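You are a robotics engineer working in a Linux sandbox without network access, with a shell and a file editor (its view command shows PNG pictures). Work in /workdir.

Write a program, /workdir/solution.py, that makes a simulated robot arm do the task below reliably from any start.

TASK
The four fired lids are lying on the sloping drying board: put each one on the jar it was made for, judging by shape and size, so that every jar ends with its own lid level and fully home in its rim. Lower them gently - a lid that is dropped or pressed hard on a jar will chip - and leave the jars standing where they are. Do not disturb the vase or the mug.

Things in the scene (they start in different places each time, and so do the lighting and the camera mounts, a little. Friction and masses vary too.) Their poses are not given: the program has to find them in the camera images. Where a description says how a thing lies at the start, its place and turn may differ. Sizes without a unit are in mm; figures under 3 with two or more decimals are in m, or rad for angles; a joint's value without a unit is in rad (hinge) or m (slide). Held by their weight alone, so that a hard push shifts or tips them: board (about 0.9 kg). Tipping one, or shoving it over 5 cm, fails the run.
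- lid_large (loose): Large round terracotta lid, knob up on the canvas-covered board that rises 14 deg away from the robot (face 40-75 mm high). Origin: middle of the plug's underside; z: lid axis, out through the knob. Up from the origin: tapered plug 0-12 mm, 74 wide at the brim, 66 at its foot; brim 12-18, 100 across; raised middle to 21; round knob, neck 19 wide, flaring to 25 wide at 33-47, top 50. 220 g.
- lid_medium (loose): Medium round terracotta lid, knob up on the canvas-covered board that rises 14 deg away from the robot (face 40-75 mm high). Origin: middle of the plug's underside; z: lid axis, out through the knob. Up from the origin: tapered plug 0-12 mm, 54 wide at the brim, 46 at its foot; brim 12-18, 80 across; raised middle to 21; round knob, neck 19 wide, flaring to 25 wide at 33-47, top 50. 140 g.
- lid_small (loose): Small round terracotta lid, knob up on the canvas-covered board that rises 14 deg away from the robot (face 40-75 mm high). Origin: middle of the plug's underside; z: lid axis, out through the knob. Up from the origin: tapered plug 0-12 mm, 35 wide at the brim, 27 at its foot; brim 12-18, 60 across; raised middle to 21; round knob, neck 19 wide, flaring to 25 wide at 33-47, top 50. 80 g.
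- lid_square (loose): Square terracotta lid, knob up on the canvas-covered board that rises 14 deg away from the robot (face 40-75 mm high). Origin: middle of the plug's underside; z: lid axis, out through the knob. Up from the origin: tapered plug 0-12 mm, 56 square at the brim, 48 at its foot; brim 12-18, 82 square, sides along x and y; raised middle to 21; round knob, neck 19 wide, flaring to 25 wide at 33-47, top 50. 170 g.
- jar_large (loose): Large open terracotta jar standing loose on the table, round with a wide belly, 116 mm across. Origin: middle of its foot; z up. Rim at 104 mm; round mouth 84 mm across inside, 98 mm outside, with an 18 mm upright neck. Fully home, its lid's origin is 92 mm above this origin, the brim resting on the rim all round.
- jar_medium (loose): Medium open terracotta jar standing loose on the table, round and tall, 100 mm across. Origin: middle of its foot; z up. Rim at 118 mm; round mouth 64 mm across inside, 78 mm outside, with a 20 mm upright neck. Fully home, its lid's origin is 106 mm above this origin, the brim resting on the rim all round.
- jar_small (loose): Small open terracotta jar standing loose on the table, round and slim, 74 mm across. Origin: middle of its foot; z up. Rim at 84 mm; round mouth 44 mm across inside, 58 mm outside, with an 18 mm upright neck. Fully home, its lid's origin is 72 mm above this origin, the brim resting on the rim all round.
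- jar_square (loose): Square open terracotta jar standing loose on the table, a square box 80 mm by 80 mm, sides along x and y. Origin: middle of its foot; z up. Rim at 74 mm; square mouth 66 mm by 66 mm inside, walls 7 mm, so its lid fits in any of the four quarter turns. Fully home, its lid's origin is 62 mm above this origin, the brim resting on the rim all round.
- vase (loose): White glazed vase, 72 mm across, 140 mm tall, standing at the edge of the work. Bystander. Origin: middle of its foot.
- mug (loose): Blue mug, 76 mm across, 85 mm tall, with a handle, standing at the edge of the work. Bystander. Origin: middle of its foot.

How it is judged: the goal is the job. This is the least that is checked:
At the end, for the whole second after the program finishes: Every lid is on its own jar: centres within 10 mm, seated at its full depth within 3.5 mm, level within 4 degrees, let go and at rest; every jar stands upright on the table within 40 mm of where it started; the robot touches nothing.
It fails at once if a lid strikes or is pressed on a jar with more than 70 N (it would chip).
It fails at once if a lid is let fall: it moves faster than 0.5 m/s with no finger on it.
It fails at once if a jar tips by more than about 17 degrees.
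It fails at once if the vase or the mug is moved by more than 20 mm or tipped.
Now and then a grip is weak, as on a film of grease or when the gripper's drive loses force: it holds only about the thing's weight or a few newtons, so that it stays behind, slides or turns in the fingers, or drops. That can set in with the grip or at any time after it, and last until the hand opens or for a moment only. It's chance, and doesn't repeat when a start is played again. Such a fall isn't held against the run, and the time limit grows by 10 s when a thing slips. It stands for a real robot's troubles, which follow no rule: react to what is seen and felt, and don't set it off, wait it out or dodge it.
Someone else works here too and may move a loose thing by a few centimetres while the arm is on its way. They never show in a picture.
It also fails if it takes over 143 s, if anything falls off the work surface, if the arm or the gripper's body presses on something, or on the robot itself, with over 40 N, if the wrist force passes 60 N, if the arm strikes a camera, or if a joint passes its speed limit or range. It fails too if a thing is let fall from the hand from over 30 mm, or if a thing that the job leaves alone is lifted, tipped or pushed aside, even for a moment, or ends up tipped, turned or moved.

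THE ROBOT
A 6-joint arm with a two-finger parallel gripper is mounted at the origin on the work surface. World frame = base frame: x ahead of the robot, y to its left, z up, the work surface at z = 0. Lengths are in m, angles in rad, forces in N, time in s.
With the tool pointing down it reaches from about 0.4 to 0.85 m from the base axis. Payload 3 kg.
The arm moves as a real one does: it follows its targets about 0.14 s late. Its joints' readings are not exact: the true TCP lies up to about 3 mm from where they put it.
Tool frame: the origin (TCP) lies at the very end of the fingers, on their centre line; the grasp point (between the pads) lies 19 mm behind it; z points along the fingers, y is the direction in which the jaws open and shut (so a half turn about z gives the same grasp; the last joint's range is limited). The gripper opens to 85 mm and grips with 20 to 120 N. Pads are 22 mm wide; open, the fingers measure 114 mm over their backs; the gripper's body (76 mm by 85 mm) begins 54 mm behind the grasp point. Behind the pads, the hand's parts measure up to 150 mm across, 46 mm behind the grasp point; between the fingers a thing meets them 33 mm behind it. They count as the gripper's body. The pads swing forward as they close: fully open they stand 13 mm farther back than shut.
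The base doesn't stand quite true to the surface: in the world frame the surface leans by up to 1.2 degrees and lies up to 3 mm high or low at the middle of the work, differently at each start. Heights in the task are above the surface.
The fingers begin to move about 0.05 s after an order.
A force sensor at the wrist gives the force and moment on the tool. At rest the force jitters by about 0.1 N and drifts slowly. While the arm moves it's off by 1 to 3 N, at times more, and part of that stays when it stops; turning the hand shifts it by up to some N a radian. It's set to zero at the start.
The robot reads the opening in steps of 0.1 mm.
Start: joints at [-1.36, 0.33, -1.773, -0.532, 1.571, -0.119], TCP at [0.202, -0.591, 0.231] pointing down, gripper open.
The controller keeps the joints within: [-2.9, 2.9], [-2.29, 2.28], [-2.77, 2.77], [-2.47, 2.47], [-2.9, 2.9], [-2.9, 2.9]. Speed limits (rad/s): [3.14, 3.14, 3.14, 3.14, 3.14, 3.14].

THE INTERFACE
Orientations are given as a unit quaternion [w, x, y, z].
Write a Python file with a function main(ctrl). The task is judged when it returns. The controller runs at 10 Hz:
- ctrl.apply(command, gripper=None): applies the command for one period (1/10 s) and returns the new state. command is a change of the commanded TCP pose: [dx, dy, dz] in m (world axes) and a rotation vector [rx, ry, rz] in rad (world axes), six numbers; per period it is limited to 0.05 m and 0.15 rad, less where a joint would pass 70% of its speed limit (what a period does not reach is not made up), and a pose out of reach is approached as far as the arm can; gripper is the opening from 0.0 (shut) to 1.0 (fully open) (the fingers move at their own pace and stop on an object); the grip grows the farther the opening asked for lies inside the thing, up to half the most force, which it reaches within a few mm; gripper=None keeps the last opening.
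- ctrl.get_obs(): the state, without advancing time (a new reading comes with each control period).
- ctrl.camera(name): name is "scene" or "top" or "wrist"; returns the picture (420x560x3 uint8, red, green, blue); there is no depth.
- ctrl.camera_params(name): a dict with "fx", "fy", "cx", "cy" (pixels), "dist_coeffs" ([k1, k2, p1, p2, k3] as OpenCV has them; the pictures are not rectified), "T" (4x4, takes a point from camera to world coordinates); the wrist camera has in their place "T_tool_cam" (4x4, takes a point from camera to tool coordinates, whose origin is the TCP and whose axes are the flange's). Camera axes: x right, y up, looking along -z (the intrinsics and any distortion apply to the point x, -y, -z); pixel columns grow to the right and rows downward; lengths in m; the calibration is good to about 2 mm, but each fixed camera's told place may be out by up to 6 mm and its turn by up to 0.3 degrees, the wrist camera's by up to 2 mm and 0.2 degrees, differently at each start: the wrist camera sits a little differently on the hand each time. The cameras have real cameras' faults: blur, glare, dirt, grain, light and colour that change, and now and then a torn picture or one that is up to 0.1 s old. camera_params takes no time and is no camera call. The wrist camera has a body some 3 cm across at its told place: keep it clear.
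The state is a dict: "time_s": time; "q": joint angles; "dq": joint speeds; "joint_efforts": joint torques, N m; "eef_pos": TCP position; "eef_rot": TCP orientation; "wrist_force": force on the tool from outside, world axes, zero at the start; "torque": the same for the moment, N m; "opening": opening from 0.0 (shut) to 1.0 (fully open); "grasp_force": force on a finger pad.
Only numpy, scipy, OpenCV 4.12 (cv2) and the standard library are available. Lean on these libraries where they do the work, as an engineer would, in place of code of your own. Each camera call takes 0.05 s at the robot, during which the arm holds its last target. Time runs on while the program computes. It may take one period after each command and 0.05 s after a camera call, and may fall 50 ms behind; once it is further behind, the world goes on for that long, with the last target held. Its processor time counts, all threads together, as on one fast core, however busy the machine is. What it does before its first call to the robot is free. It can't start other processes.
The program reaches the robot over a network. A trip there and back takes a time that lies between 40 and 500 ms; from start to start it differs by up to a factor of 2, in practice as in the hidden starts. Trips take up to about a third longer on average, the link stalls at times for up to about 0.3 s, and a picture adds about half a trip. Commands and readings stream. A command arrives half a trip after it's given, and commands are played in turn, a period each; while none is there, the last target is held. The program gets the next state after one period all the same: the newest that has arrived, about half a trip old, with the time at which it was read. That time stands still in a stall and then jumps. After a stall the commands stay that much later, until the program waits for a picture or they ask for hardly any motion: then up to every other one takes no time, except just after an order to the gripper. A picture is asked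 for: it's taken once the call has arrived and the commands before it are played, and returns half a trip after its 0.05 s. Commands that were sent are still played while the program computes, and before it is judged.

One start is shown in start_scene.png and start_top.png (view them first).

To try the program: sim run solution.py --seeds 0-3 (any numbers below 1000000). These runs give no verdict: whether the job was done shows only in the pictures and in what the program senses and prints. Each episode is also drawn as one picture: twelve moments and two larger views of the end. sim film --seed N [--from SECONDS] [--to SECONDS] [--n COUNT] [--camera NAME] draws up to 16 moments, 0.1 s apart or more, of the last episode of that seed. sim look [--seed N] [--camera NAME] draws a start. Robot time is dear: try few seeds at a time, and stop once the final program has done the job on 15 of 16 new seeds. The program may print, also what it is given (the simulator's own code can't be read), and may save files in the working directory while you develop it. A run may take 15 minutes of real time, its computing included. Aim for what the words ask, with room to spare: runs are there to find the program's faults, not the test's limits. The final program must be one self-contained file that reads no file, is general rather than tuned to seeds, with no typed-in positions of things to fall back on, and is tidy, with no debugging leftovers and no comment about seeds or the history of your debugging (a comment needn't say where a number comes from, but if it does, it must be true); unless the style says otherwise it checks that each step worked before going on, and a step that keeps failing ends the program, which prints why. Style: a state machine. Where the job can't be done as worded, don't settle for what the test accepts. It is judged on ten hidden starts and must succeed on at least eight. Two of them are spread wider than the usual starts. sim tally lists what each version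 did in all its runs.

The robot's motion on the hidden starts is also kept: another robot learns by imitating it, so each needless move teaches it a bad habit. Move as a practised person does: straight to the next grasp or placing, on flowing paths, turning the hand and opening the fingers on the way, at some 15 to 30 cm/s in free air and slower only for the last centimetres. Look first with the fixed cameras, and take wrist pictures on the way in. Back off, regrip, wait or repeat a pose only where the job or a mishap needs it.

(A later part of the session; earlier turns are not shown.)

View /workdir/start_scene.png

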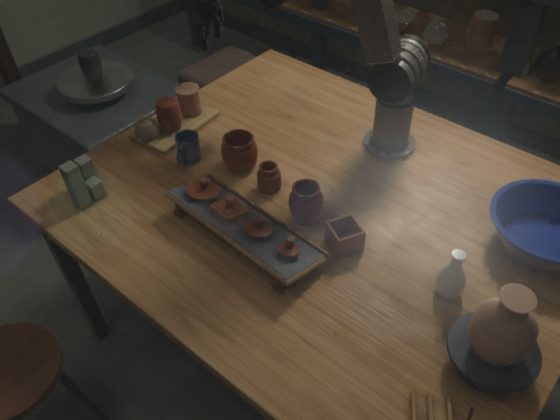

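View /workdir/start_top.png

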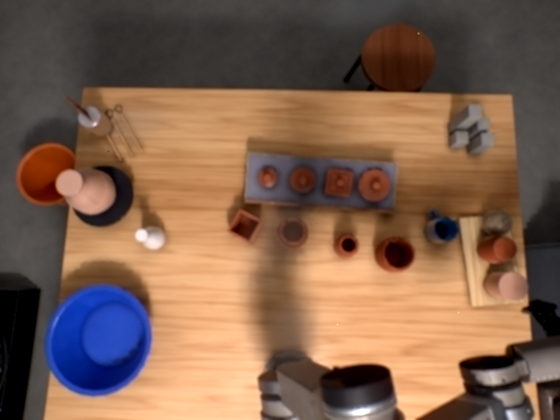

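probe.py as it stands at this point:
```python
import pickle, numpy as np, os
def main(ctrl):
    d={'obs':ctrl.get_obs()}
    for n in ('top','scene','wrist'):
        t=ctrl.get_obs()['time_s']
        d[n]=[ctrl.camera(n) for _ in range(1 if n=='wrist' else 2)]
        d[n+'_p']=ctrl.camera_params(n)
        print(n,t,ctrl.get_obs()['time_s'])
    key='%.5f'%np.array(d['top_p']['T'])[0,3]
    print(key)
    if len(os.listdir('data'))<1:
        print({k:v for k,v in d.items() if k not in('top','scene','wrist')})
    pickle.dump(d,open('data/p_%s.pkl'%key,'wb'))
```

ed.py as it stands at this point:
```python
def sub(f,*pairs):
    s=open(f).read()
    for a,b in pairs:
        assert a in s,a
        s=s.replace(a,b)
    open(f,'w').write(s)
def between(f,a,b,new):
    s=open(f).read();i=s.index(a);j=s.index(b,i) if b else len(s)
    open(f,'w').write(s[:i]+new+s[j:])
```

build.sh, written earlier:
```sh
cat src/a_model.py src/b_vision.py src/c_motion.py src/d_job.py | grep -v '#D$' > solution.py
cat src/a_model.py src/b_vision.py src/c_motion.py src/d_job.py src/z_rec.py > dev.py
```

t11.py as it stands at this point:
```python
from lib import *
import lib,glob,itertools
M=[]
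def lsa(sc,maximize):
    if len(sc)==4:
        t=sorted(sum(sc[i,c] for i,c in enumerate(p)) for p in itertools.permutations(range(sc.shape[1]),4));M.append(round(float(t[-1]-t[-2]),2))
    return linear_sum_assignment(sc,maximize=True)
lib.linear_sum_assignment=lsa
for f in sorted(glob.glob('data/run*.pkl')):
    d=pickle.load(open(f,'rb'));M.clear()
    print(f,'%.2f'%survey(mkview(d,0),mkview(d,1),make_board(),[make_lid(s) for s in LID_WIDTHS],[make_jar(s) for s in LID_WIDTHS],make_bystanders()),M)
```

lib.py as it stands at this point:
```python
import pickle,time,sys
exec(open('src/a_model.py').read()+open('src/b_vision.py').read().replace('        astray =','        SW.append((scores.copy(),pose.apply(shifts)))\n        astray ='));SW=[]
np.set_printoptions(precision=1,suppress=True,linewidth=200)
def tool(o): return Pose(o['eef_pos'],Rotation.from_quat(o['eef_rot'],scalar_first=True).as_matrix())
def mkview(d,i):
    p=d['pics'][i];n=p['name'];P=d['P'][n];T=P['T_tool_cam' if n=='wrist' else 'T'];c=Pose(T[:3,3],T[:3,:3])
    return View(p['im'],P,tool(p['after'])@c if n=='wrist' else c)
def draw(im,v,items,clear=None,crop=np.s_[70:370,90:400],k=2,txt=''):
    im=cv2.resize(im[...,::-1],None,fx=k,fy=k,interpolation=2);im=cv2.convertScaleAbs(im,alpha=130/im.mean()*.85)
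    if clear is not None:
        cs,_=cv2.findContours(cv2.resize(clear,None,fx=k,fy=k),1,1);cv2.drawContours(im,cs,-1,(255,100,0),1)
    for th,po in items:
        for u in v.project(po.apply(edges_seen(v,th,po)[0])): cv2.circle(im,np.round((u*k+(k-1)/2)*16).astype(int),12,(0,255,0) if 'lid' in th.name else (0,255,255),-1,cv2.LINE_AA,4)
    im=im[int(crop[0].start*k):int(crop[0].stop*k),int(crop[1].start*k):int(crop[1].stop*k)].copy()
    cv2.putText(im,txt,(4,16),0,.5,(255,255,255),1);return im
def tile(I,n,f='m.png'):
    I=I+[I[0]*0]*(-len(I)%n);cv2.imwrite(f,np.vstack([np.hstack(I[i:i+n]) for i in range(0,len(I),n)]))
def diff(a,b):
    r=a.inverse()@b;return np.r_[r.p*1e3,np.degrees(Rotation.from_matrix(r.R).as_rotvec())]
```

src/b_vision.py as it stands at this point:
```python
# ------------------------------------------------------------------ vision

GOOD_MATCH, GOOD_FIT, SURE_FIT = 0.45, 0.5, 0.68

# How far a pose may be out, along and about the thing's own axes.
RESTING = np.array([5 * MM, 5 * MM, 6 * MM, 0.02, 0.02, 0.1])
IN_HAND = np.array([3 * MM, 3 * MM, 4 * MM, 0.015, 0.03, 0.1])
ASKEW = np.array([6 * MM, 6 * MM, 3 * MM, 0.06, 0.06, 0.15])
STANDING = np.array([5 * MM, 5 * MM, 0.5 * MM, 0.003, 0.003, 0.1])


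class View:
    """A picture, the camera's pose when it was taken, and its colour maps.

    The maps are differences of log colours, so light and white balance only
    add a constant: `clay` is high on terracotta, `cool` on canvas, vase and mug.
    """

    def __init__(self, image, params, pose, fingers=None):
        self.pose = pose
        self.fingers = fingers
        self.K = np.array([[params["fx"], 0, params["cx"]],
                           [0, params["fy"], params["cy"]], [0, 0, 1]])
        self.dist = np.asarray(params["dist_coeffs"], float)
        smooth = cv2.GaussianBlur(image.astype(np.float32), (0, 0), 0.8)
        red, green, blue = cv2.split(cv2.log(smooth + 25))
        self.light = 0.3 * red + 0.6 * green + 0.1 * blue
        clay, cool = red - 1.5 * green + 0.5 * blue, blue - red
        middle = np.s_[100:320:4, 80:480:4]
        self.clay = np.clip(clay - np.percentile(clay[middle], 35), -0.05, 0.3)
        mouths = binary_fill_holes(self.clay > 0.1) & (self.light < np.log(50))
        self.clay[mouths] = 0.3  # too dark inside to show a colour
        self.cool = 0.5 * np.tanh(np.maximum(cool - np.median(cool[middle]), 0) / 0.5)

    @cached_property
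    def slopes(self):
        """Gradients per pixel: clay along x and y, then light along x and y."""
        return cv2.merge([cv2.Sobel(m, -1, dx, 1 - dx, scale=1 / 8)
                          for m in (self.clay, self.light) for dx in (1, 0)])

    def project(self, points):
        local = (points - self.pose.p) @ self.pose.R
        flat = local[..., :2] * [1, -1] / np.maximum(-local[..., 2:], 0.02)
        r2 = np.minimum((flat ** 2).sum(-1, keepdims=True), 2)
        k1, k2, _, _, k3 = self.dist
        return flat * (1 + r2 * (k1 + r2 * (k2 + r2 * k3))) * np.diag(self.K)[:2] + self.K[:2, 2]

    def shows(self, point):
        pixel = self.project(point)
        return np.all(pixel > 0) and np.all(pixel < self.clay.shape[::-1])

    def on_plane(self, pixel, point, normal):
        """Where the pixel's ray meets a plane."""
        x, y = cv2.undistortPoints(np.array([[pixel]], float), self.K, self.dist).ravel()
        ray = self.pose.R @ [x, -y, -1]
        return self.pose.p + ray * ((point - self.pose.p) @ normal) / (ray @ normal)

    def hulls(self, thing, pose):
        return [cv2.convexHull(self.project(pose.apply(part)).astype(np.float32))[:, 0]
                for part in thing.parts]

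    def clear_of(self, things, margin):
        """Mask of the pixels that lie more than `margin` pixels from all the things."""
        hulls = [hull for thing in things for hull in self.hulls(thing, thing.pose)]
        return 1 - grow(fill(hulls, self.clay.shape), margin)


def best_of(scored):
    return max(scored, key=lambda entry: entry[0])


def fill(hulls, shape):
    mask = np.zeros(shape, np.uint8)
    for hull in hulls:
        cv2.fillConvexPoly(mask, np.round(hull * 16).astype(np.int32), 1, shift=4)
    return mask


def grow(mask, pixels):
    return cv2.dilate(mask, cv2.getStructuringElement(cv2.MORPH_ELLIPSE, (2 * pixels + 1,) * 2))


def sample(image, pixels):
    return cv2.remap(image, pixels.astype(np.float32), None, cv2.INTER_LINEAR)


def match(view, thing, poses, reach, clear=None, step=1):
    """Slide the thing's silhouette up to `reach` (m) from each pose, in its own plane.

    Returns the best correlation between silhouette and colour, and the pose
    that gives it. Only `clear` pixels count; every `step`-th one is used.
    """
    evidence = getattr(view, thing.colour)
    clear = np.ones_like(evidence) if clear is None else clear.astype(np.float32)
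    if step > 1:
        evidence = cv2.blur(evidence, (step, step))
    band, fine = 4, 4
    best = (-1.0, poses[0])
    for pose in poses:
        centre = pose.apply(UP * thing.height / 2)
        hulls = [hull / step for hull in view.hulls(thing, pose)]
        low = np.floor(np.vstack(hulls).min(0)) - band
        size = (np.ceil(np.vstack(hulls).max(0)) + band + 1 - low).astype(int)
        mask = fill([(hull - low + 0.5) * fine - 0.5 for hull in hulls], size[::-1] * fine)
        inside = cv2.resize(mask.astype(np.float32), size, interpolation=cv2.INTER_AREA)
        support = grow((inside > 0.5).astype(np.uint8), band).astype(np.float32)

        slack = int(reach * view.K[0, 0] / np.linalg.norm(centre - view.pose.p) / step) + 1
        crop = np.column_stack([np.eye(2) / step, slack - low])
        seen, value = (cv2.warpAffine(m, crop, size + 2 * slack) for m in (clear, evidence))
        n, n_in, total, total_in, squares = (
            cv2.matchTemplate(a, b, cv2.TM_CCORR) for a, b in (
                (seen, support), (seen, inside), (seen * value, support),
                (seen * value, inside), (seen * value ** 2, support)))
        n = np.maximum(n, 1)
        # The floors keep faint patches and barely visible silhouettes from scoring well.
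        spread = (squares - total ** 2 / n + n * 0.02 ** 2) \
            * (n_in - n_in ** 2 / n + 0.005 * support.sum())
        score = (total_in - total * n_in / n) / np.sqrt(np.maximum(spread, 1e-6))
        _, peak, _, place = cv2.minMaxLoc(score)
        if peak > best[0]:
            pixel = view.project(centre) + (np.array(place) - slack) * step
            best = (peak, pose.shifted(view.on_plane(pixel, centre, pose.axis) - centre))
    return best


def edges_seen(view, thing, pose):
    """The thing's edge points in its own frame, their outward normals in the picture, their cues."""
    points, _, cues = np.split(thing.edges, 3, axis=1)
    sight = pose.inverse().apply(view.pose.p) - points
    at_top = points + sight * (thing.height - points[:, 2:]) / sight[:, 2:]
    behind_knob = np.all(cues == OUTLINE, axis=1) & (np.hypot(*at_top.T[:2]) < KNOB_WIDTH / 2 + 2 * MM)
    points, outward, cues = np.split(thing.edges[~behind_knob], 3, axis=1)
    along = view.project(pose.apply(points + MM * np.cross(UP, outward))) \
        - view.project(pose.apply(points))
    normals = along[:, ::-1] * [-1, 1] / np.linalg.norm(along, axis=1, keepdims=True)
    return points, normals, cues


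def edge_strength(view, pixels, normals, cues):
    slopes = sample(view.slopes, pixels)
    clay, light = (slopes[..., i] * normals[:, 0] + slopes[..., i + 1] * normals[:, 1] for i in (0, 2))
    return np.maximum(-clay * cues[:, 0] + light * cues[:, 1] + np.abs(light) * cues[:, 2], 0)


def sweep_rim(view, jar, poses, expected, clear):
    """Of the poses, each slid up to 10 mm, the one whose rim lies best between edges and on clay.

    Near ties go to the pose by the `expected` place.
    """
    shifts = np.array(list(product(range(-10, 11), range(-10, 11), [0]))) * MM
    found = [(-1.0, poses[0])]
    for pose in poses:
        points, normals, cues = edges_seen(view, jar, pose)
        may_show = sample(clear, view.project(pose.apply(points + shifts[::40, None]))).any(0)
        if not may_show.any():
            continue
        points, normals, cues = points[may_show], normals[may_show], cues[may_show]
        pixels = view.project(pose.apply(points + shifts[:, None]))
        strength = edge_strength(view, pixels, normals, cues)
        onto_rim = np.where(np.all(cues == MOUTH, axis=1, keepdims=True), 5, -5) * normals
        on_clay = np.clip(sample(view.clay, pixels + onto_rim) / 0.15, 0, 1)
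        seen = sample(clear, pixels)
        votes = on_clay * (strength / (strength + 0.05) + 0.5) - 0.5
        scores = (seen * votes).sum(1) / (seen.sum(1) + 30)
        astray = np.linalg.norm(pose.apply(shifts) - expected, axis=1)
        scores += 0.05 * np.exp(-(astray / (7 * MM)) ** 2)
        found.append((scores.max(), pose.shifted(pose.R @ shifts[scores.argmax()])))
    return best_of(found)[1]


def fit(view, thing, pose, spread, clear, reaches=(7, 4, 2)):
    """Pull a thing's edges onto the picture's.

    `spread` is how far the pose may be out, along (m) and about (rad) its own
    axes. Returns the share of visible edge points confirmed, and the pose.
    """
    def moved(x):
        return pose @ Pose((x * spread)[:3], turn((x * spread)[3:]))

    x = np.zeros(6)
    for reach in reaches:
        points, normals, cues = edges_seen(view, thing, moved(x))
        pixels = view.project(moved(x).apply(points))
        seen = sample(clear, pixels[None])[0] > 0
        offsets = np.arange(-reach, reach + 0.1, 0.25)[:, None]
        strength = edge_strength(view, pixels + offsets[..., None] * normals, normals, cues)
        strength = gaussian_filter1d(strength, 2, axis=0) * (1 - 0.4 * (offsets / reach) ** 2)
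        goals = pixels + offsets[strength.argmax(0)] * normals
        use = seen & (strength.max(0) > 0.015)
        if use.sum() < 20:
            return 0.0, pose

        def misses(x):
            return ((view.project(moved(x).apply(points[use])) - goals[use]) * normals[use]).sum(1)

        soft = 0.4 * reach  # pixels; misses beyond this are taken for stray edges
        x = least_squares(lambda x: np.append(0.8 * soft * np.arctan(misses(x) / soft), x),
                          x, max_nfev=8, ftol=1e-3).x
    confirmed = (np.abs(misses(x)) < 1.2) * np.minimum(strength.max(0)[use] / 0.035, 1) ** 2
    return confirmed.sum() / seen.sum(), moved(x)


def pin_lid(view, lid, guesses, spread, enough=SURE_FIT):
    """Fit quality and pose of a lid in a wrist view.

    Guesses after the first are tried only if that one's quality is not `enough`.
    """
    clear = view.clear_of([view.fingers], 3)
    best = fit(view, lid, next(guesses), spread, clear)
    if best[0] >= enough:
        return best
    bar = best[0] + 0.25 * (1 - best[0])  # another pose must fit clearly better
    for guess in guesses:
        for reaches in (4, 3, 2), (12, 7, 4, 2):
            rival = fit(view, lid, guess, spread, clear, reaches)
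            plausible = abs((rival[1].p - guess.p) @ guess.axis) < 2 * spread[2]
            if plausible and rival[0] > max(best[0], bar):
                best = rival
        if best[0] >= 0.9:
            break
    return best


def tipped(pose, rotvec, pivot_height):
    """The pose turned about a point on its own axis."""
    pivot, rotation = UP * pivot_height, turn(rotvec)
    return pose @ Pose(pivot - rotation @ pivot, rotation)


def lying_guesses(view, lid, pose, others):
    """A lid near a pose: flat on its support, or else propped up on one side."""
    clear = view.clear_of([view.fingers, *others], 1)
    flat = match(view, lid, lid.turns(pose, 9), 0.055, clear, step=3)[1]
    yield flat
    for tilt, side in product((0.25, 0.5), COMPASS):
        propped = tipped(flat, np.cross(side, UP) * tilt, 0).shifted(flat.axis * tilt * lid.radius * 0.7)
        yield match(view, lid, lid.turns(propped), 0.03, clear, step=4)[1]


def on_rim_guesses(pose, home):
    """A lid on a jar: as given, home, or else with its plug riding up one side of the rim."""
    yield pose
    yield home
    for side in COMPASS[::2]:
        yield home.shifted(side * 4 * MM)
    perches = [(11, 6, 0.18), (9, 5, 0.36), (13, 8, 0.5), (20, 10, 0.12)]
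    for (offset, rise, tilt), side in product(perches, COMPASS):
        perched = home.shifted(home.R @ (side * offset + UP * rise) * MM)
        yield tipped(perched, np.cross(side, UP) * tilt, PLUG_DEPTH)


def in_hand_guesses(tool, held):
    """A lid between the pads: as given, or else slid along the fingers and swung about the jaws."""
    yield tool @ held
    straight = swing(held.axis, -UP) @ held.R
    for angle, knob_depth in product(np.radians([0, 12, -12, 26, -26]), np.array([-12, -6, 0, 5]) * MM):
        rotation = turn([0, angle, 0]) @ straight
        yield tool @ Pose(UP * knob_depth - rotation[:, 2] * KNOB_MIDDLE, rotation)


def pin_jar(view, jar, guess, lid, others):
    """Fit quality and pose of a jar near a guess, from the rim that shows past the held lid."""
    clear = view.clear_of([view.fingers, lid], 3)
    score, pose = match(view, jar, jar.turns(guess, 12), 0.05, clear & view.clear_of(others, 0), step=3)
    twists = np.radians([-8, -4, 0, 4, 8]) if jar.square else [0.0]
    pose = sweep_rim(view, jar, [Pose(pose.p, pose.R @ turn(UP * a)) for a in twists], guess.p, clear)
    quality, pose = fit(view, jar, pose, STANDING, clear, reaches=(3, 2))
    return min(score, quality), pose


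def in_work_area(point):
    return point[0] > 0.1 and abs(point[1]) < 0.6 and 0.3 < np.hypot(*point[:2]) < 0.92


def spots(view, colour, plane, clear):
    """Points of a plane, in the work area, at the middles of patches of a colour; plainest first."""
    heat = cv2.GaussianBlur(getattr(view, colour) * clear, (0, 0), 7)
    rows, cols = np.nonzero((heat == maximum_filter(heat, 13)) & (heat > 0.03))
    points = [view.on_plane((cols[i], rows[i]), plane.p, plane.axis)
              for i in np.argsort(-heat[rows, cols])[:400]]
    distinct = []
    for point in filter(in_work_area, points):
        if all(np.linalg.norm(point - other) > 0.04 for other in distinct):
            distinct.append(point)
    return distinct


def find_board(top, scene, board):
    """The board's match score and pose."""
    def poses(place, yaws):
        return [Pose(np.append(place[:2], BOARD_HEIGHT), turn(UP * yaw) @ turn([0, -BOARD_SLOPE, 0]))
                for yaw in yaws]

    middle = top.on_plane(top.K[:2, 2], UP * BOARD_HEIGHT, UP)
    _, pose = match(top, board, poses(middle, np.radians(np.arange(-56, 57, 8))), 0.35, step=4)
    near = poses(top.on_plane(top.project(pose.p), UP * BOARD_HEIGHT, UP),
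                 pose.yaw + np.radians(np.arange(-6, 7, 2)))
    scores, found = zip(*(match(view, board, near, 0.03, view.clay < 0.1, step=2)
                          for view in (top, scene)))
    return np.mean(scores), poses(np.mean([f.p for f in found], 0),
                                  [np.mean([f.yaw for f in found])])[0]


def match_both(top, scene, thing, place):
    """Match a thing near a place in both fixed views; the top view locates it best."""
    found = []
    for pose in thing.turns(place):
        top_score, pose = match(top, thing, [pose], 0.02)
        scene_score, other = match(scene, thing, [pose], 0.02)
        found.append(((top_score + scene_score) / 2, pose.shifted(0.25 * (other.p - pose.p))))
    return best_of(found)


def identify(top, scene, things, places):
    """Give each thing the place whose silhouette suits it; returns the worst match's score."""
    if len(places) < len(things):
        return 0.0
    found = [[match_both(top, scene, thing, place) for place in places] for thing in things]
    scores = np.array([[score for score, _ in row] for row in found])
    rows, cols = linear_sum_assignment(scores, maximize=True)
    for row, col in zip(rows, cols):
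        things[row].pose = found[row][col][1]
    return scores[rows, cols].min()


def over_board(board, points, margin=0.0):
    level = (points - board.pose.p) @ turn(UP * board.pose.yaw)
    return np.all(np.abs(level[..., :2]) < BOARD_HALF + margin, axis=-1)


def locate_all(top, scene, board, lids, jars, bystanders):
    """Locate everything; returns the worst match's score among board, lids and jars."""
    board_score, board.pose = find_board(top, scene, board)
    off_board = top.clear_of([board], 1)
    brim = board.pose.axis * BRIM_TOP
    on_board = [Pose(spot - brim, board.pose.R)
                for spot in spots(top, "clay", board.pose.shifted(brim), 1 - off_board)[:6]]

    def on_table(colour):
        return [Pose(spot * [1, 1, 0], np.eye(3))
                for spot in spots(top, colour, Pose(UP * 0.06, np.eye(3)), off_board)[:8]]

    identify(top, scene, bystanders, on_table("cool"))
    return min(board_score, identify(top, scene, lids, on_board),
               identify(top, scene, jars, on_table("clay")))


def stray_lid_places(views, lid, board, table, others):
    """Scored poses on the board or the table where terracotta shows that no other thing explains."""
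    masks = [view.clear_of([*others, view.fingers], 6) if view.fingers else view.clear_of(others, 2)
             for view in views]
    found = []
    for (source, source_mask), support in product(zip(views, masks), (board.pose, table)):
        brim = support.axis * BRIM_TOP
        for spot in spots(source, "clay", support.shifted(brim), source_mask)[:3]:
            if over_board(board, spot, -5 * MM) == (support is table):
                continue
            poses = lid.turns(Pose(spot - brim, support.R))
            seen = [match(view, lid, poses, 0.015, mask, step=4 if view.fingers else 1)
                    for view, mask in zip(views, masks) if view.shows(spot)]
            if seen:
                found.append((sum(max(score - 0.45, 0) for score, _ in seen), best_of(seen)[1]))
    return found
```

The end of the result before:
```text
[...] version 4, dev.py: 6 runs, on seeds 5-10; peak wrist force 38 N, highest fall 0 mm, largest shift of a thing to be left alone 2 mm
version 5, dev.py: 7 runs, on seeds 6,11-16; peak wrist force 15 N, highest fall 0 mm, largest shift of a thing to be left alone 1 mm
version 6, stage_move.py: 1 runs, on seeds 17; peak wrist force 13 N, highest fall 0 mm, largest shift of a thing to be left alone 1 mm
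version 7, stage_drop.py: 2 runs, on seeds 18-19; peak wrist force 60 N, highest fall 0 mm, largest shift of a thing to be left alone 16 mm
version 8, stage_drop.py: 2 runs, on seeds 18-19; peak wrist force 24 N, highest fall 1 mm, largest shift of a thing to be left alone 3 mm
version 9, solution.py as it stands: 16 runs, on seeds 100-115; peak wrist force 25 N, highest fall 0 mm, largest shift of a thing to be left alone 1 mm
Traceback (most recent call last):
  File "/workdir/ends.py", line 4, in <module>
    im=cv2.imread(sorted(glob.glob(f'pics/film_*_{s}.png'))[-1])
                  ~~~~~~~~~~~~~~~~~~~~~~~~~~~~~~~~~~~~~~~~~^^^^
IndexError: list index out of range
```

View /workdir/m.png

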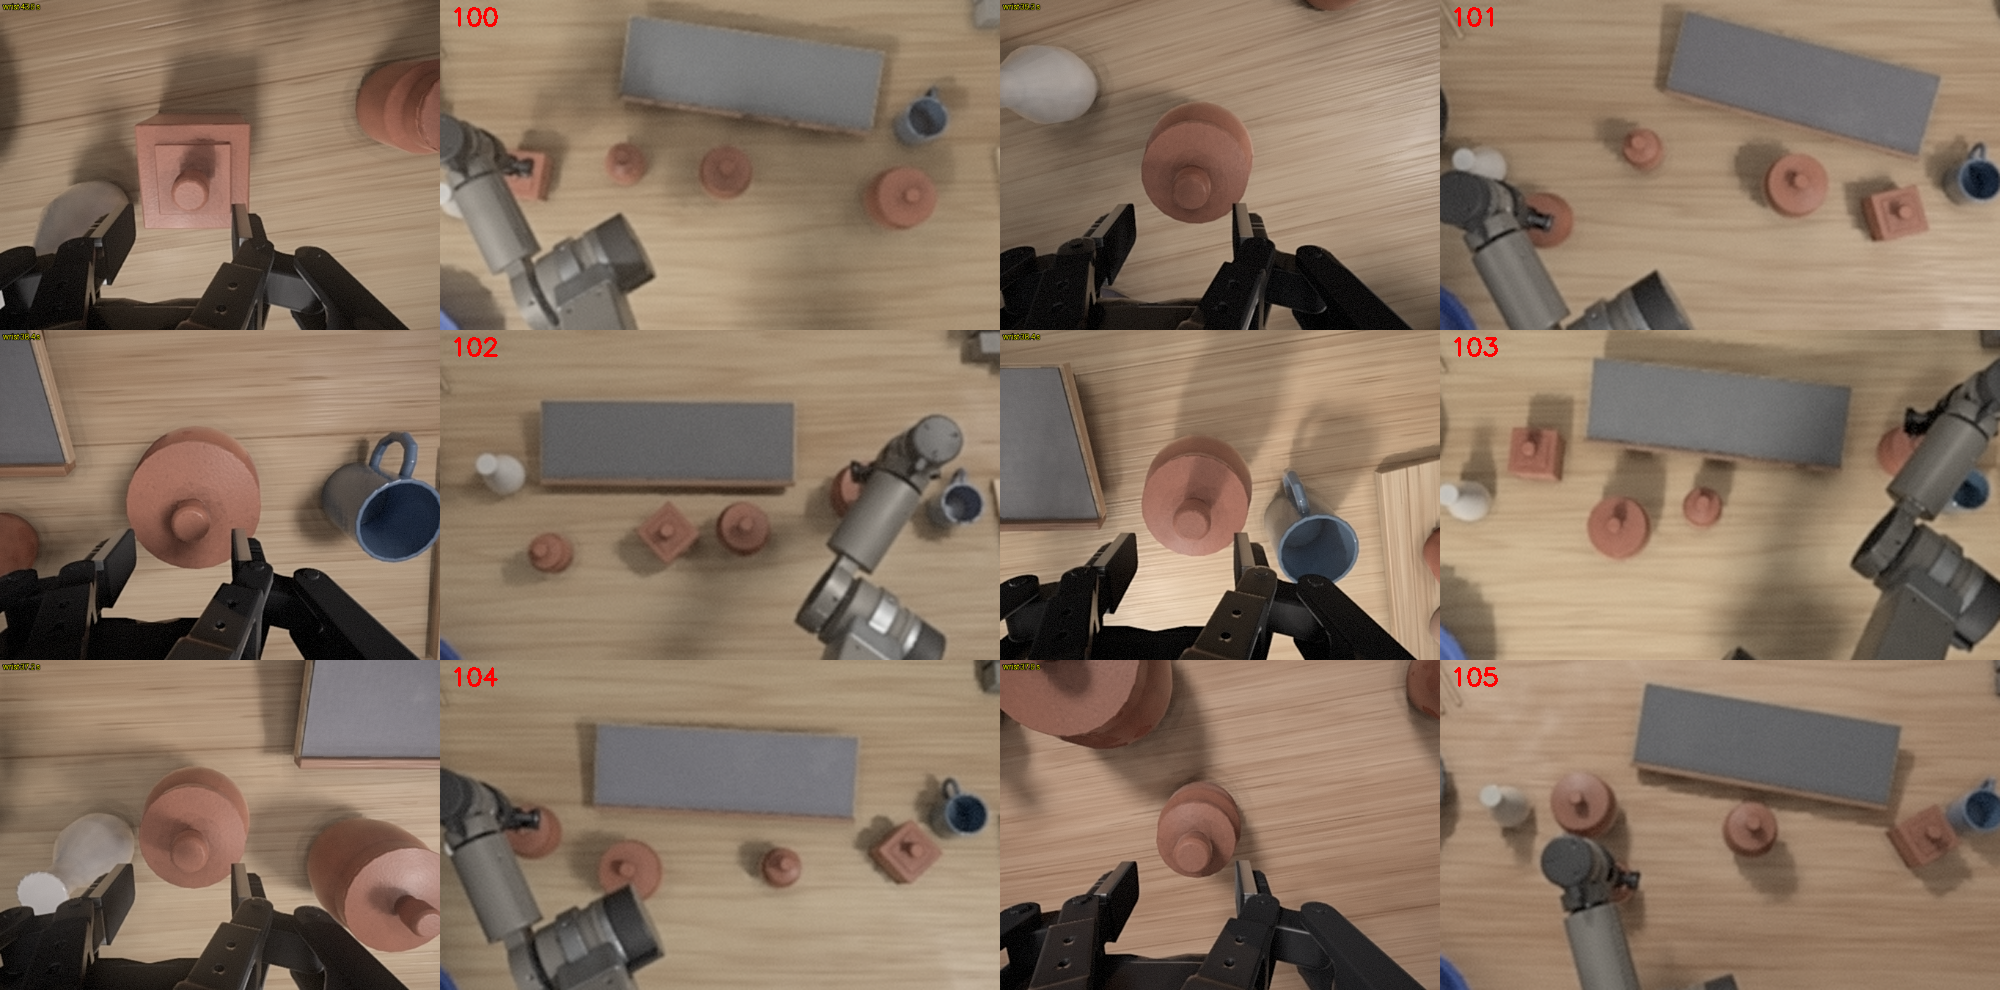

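```bash
cd /workdir; mkdir -p starts; cat > probe.py <<'E'
import pickle
def main(ctrl):
    P={n:ctrl.camera_params(n) for n in('top','scene')};key='%.6f'%P['top']['T'][0,3];print('KEY',key)
    pickle.dump(dict(P=P,pics=[dict(name=n,im=ctrl.camera(n)) for n in P]),open('starts/k%s.pkl'%key,'wb'))
E
for r in 108 114 20-49; do sim run probe.py --seeds $r | awk '/^seed/{s=$2;sub(":","",s)} /KEY/{print "mv starts/k"$2".pkl starts/run"s".pkl"}' | sh; done; ls starts | wc -l; ls pics | tail -30 | tr '\n' ' '
cat > t11.py <<'E'
from lib import *
import lib,glob,itertools,re
M=[]
def lsa(sc,maximize):
    if len(sc)==4:
        t=sorted(sum(sc[i,c] for i,c in enumerate(p)) for p in itertools.permutations(range(sc.shape[1]),4));M.append((sc.shape[1],round(float(t[-1]-t[-2]),2)))
    return linear_sum_assignment(sc,maximize=True)
lib.linear_sum_assignment=lsa;O=[]
for f in sorted(glob.glob('data/run*.pkl')+glob.glob('starts/run*.pkl')):
    d=pickle.load(open(f,'rb'));M.clear();V=[mkview(d,0),mkview(d,1)];b=make_board();L=[make_lid(s) for s in LID_WIDTHS];J=[make_jar(s) for s in LID_WIDTHS];B=make_bystanders();t=time.process_time()
    sc=locate_all(*V,b,L,J,B);t=time.process_time()-t;bs=find_board(*V,make_board())[0];s=re.findall(r'\d+',f)[0];row=[]
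    for i,v in enumerate(V):
        im=d['pics'][i]['im'][...,::-1].copy()
        for th in [b]+L+J+B:
            if th.pose: cv2.polylines(im,[np.round(h*16).astype(np.int32) for h in v.hulls(th,th.pose)[:2]],True,(0,255,0),1,cv2.LINE_AA,4)
        row+=[im[80:340,90:500],cv2.cvtColor((v.clay*700+40).clip(0,255).astype(np.uint8),8)[80:340,90:500]]
    r=np.hstack(row);cv2.putText(r,s,(5,20),0,.7,(0,0,255),2);O.append((sc,r,'%s %.2f board %.2f %s t%.2f'%(s,sc,bs,M,t)))
O.sort(key=lambda o:o[0]);print('\n'.join(o[2] for o in O));cv2.imwrite('m.png',np.vstack([o[1] for o in O[:6]]))
E
OMP_NUM_THREADS=1 python3 t11.py
```

View /workdir/m.png

```text
32
film_23_11.png film_23_12.png film_23_13.png film_23_14.png film_23_15.png film_23_16.png film_24_17.png film_26_18.png film_26_19.png film_28_18.png film_28_19.png film_34_100.png film_34_101.png film_34_102.png film_34_103.png film_34_104.png film_34_105.png film_39_106.png film_39_107.png film_39_109.png film_39_110.png film_44_111.png film_44_112.png film_44_113.png film_44_115.png film_7_1.png look_1.png look_2.png look_3.png look_4.png 108 0.00 board 0.86 [(4, 0.15)] t0.23
114 0.00 board 0.68 [(8, 0.24)] t0.37
45 0.00 board 0.36 [(8, 0.16)] t0.34
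47 0.00 board 0.89 [(4, 0.19)] t0.19
39 0.69 board 0.69 [(4, 0.21), (7, 0.24)] t0.45
11 0.71 board 0.82 [(4, 0.18), (4, 0.14)] t0.27
28 0.71 board 0.88 [(4, 0.11), (8, 0.16)] t0.46
34 0.73 board 0.89 [(4, 0.12), (7, 0.17)] t0.41
24 0.75 board 0.90 [(4, 0.17), (8, 0.2)] t0.47
18 0.75 board 0.90 [(4, 0.07), (6, 0.21)] t0.39
48 0.75 board 0.88 [(4, 0.14), (6, 0.2)] t0.39
2 0.75 board 0.91 [(4, 0.13), (7, 0.2)] t0.43
7 0.75 board 0.88 [(4, 0.18), (5, 0.18)] t0.38
25 0.76 board 0.85 [(4, 0.18), (8, 0.15)] t0.46
6 0.76 board 0.89 [(4, 0.15), (8, 0.18)] t0.48
46 0.76 board 0.89 [(4, 0.15), (8, 0.23)] t0.46
22 0.77 board 0.89 [(4, 0.14), (8, 0.19)] t0.46
42 0.77 board 0.90 [(4, 0.14), (8, 0.19)] t0.47
32 0.77 board 0.90 [(4, 0.15), (6, 0.23)] t0.39
44 0.78 board 0.87 [(4, 0.19), (5, 0.15)] t0.36
49 0.79 board 0.88 [(4, 0.18), (7, 0.23)] t0.41
23 0.79 board 0.89 [(4, 0.14), (8, 0.23)] t0.47
35 0.79 board 0.89 [(4, 0.2), (6, 0.25)] t0.40
16 0.80 board 0.82 [(4, 0.17), (8, 0.21)] t0.44
13 0.80 board 0.91 [(4, 0.22), (6, 0.17)] t0.39
27 0.80 board 0.86 [(4, 0.16), (7, 0.21)] t0.42
8 0.81 board 0.87 [(4, 0.17), (8, 0.22)] t0.47
31 0.82 board 0.90 [(4, 0.17), (8, 0.2)] t0.46
29 0.82 board 0.87 [(4, 0.17), (6, 0.21)] t0.40
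30 0.82 board 0.88 [(4, 0.2), (8, 0.2)] t0.46
38 0.82 board 0.85 [(4, 0.15), (7, 0.21)] t0.44
9 0.82 board 0.87 [(4, 0.17), (8, 0.22)] t0.47
20 0.82 board 0.89 [(4, 0.2), (7, 0.15)] t0.44
37 0.82 board 0.89 [(4, 0.15), (8, 0.26)] t0.46
21 0.82 board 0.82 [(4, 0.17), (8, 0.2)] t0.45
12 0.83 board 0.88 [(4, 0.16), (8, 0.2)] t0.46
26 0.83 board 0.89 [(4, 0.2), (7, 0.21)] t0.42
14 0.83 board 0.87 [(4, 0.19), (6, 0.22)] t0.40
15 0.83 board 0.90 [(4, 0.19), (8, 0.26)] t0.45
5 0.83 board 0.89 [(4, 0.19), (6, 0.19)] t0.41
4 0.83 board 0.89 [(4, 0.18), (8, 0.15)] t0.45
40 0.83 board 0.88 [(4, 0.2), (7, 0.17)] t0.45
43 0.84 board 0.88 [(4, 0.24), (7, 0.22)] t0.45
19 0.84 board 0.89 [(4, 0.15), (5, 0.19)] t0.37
10 0.84 board 0.88 [(4, 0.19), (8, 0.2)] t0.44
17 0.84 board 0.89 [(4, 0.21), (7, 0.25)] t0.42
3 0.84 board 0.84 [(4, 0.19), (8, 0.18)] t0.48
41 0.85 board 0.86 [(4, 0.17), (7, 0.21)] t0.42
36 0.85 board 0.85 [(4, 0.2), (6, 0.18)] t0.39
33 0.85 board 0.89 [(4, 0.2), (8, 0.19)] t0.46
```

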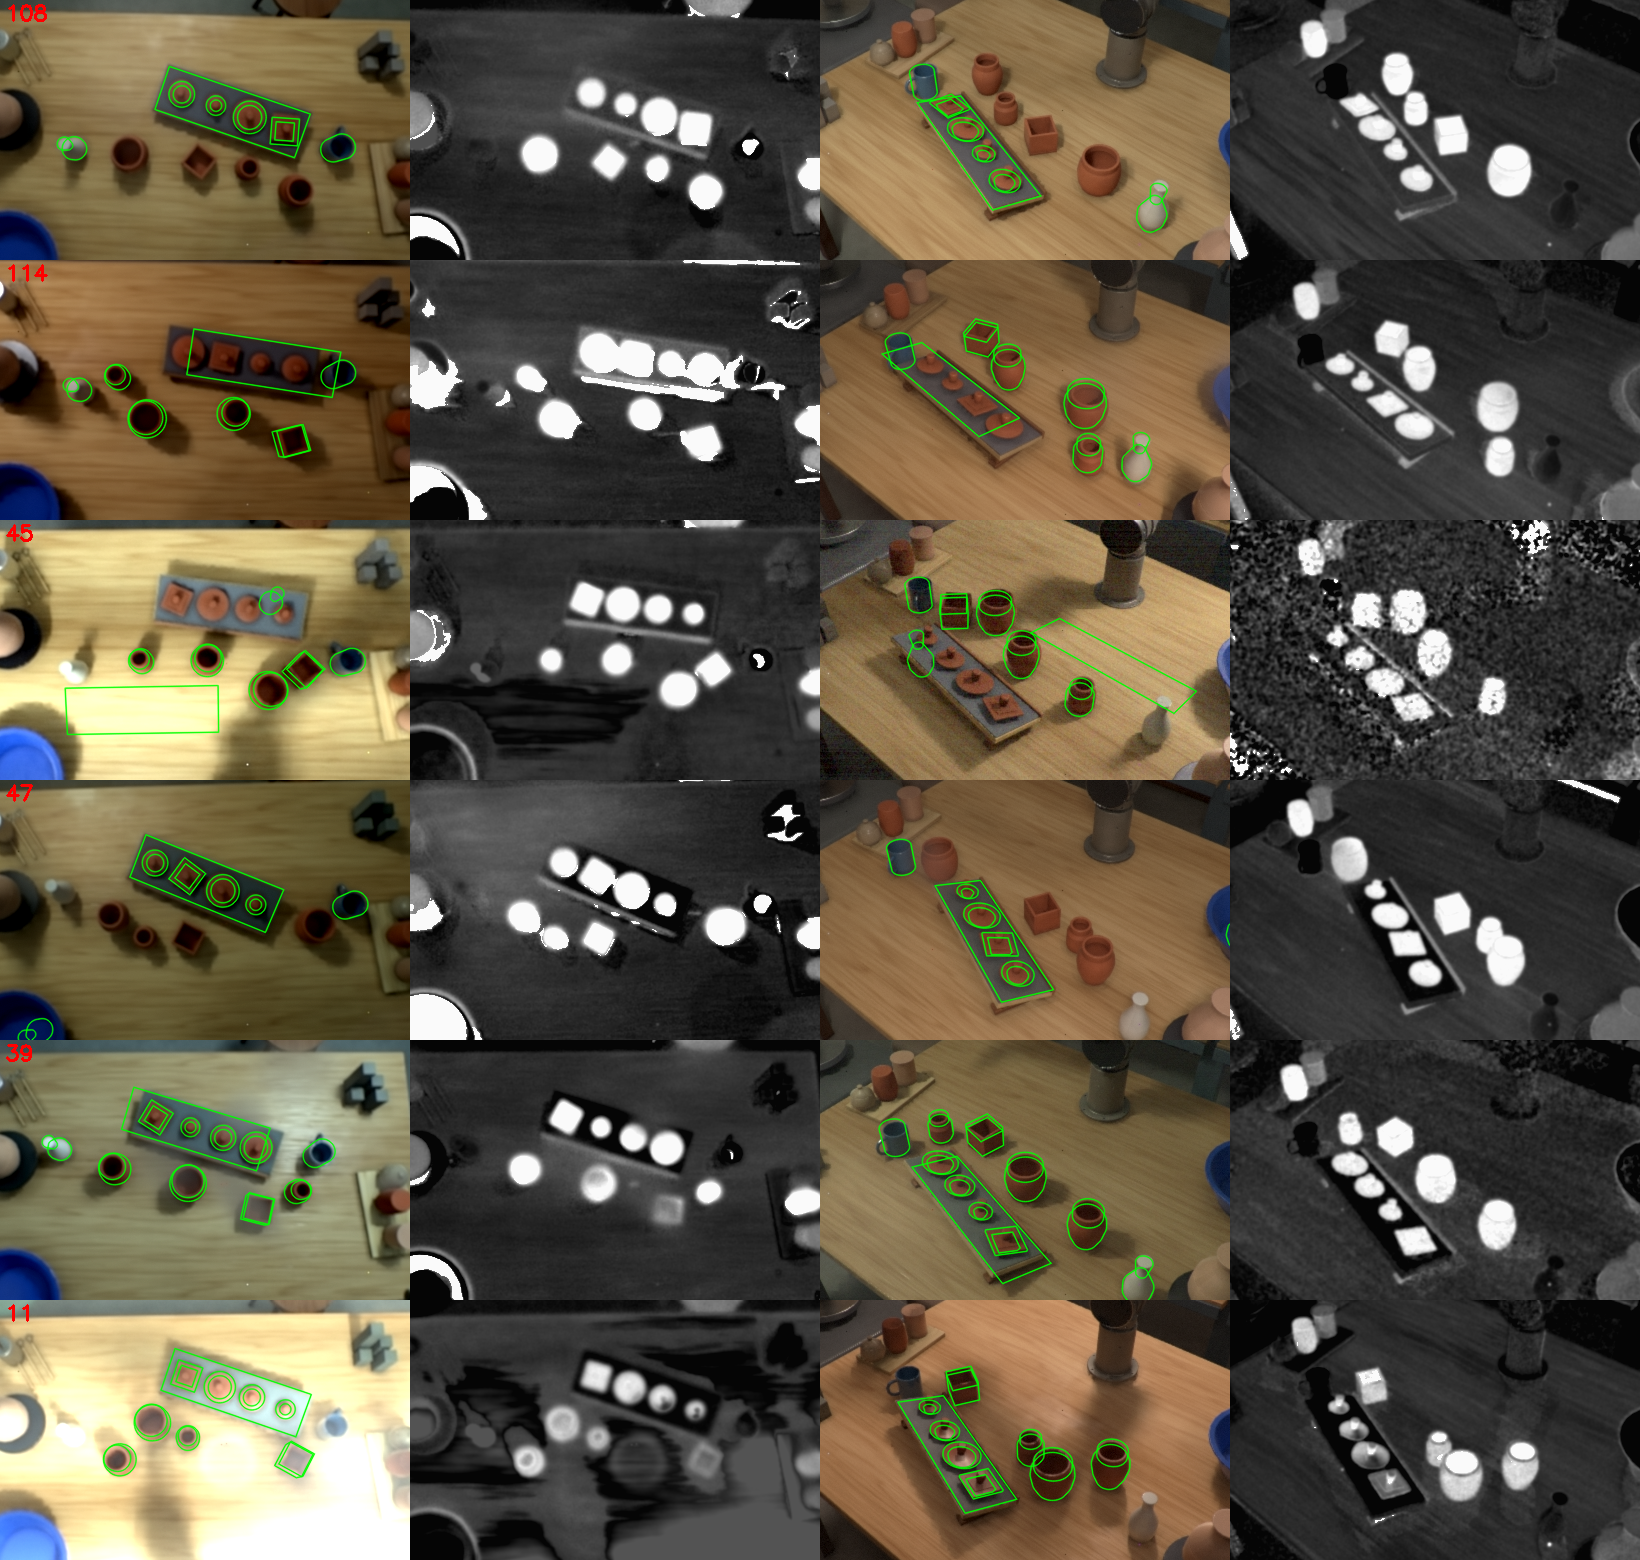

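```bash
cd /workdir; python3 - <<'E'
from ed import *
between('src/b_vision.py','def in_work_area','def match_both','''def grid_on(plane):
    """The points of a plane above the nodes of the table grid."""
    return GRID + UP * ((plane.p - GRID) @ plane.axis / plane.axis[2])[..., None]


def spots(views, masks, colour, plane):
    """Points of a plane, within reach, at the middles of patches of a colour; plainest first."""
    nodes, heat = grid_on(plane), 0
    for view, mask in zip(views, masks):
        shown = getattr(view, colour) * mask
        patches = cv2.GaussianBlur(shown, (0, 0), 7) - 0.5 * cv2.blur(shown, (45, 45))
        heat = heat + sample(patches, view.project(nodes)) / len(views)
    peaks = (heat == maximum_filter(heat, 5)) & (heat > 0.015) & IN_REACH
    distinct = []
    for point in nodes[peaks][np.argsort(-heat[peaks])]:
        if all(np.linalg.norm(point - other) > 0.06 for other in distinct):
            distinct.append(point)
    return distinct


def find_board(top, scene, board):
    """The board's match score and pose."""
    def pose_at(place, yaw):
        return Pose(np.append(place[:2], BOARD_HEIGHT), turn(UP * yaw) @ turn([0, -BOARD_SLOPE, 0]))

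    nodes = GRID + UP * BOARD_HEIGHT
    canvas = np.sqrt(sample(top.cool, top.project(nodes)) * sample(scene.cool, scene.project(nodes)))
    window = GRID[:101, :101] - GRID[50, 50]
    covers = []
    for yaw in np.radians(np.arange(-56, 57, 4)):
        footprint = np.all(np.abs(window @ turn(UP * yaw))[..., :2] < BOARD_HALF, axis=-1)
        _, cover, _, (col, row) = cv2.minMaxLoc(cv2.filter2D(canvas * IN_REACH, -1, footprint * 1.0))
        covers.append((cover, pose_at(GRID[row, col], yaw)))
    _, rough = best_of(covers)
    near = [pose_at(rough.p, rough.yaw + twist) for twist in np.radians(np.arange(-8, 9, 2))]
    scores, found = zip(*(match(view, board, near, 0.05, view.clay < 0.15, step=2)
                          for view in (top, scene)))
    weights = np.maximum(scores, 0.01) ** 6
    return np.mean(scores), pose_at(np.average([pose.p for pose in found], 0, weights),
                                    np.average([pose.yaw for pose in found], 0, weights))


''')
between('src/b_vision.py','    off_board = top','    identify(top, scene, bystanders','''    views = top, scene
    off_board = [view.clear_of([board], 1) for view in views]
    brim = board.pose.axis * BRIM_TOP
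    on_board = [Pose(spot - brim, board.pose.R)
                for spot in spots(views, [1, 1], "clay", board.pose.shifted(brim))
                if over_board(board, spot, -10 * MM)]

    def on_table(colour):
        return [Pose(spot * [1, 1, 0], np.eye(3))
                for spot in spots(views, off_board, colour, Pose(UP * 0.05, np.eye(3)))
                if not over_board(board, spot)][:7]

''')
sub('src/b_vision.py',('spots(source, "clay", support.shifted(brim), source_mask)','spots([source], [source_mask], "clay", support.shifted(brim))'),
("        self.clay[mouths] = 0.3  # too dark inside to show a colour","        self.clay[mouths & (self.clay <= 0.1)] = 0.3  # too dark inside to show a colour"),
("class View:",'''# Level grid over the table, and the part of it that the arm can work in.
GRID = np.stack(np.meshgrid(np.arange(0.1, 0.95, 5 * MM), np.arange(-0.58, 0.58, 5 * MM), 0,
                            indexing="ij"), axis=-1)[:, :, 0]
IN_REACH = np.abs(np.linalg.norm(GRID, axis=-1) - 0.61) < 0.31


class View:'''),("0.1])\n\n\n# Level","0.1])\n\n# Level"))
sub('t11.py',("O.sort(","tile([np.vstack([o[1][20:230,20:400],o[1][20:240,860:1240]]) for o in O if 'board' in o[2]][-32:],8,'m2.png')\nO.sort("),("o[2] for o in O))","o[2] for o in O[:14]));print(sorted((min(m for _,m in eval(re.findall(r'\\[.*\\]',o[2])[0])),o[2].split()[0]) for o in O)[:6],min(o[2].split()[3] for o in O))"))
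E
sh build.sh; OMP_NUM_THREADS=1 python3 t11.py
```

View /workdir/m2.png

```text
10 0.00 board 0.21 [(7, 0.2)] t0.40
11 0.00 board 0.26 [(7, 0.09)] t0.41
12 0.00 board 0.28 [(7, 0.19)] t0.42
13 0.00 board 0.29 [(7, 0.13)] t0.42
14 0.00 board 0.26 [(7, 0.21)] t0.42
15 0.00 board 0.23 [(7, 0.16)] t0.42
16 0.00 board 0.37 [(7, 0.2)] t0.43
17 0.00 board 0.38 [(7, 0.17)] t0.42
18 0.00 board 0.26 [(7, 0.2)] t0.42
19 0.00 board 0.25 [(7, 0.18)] t0.42
2 0.00 board 0.23 [(7, 0.21)] t0.42
3 0.00 board 0.25 [(7, 0.18)] t0.42
4 0.00 board 0.26 [(7, 0.15)] t0.42
5 0.00 board 0.37 [(7, 0.18)] t0.42
[(0.09, '11'), (0.12, '47'), (0.13, '13'), (0.13, '39'), (0.14, '25'), (0.14, '29')] 0.20
```

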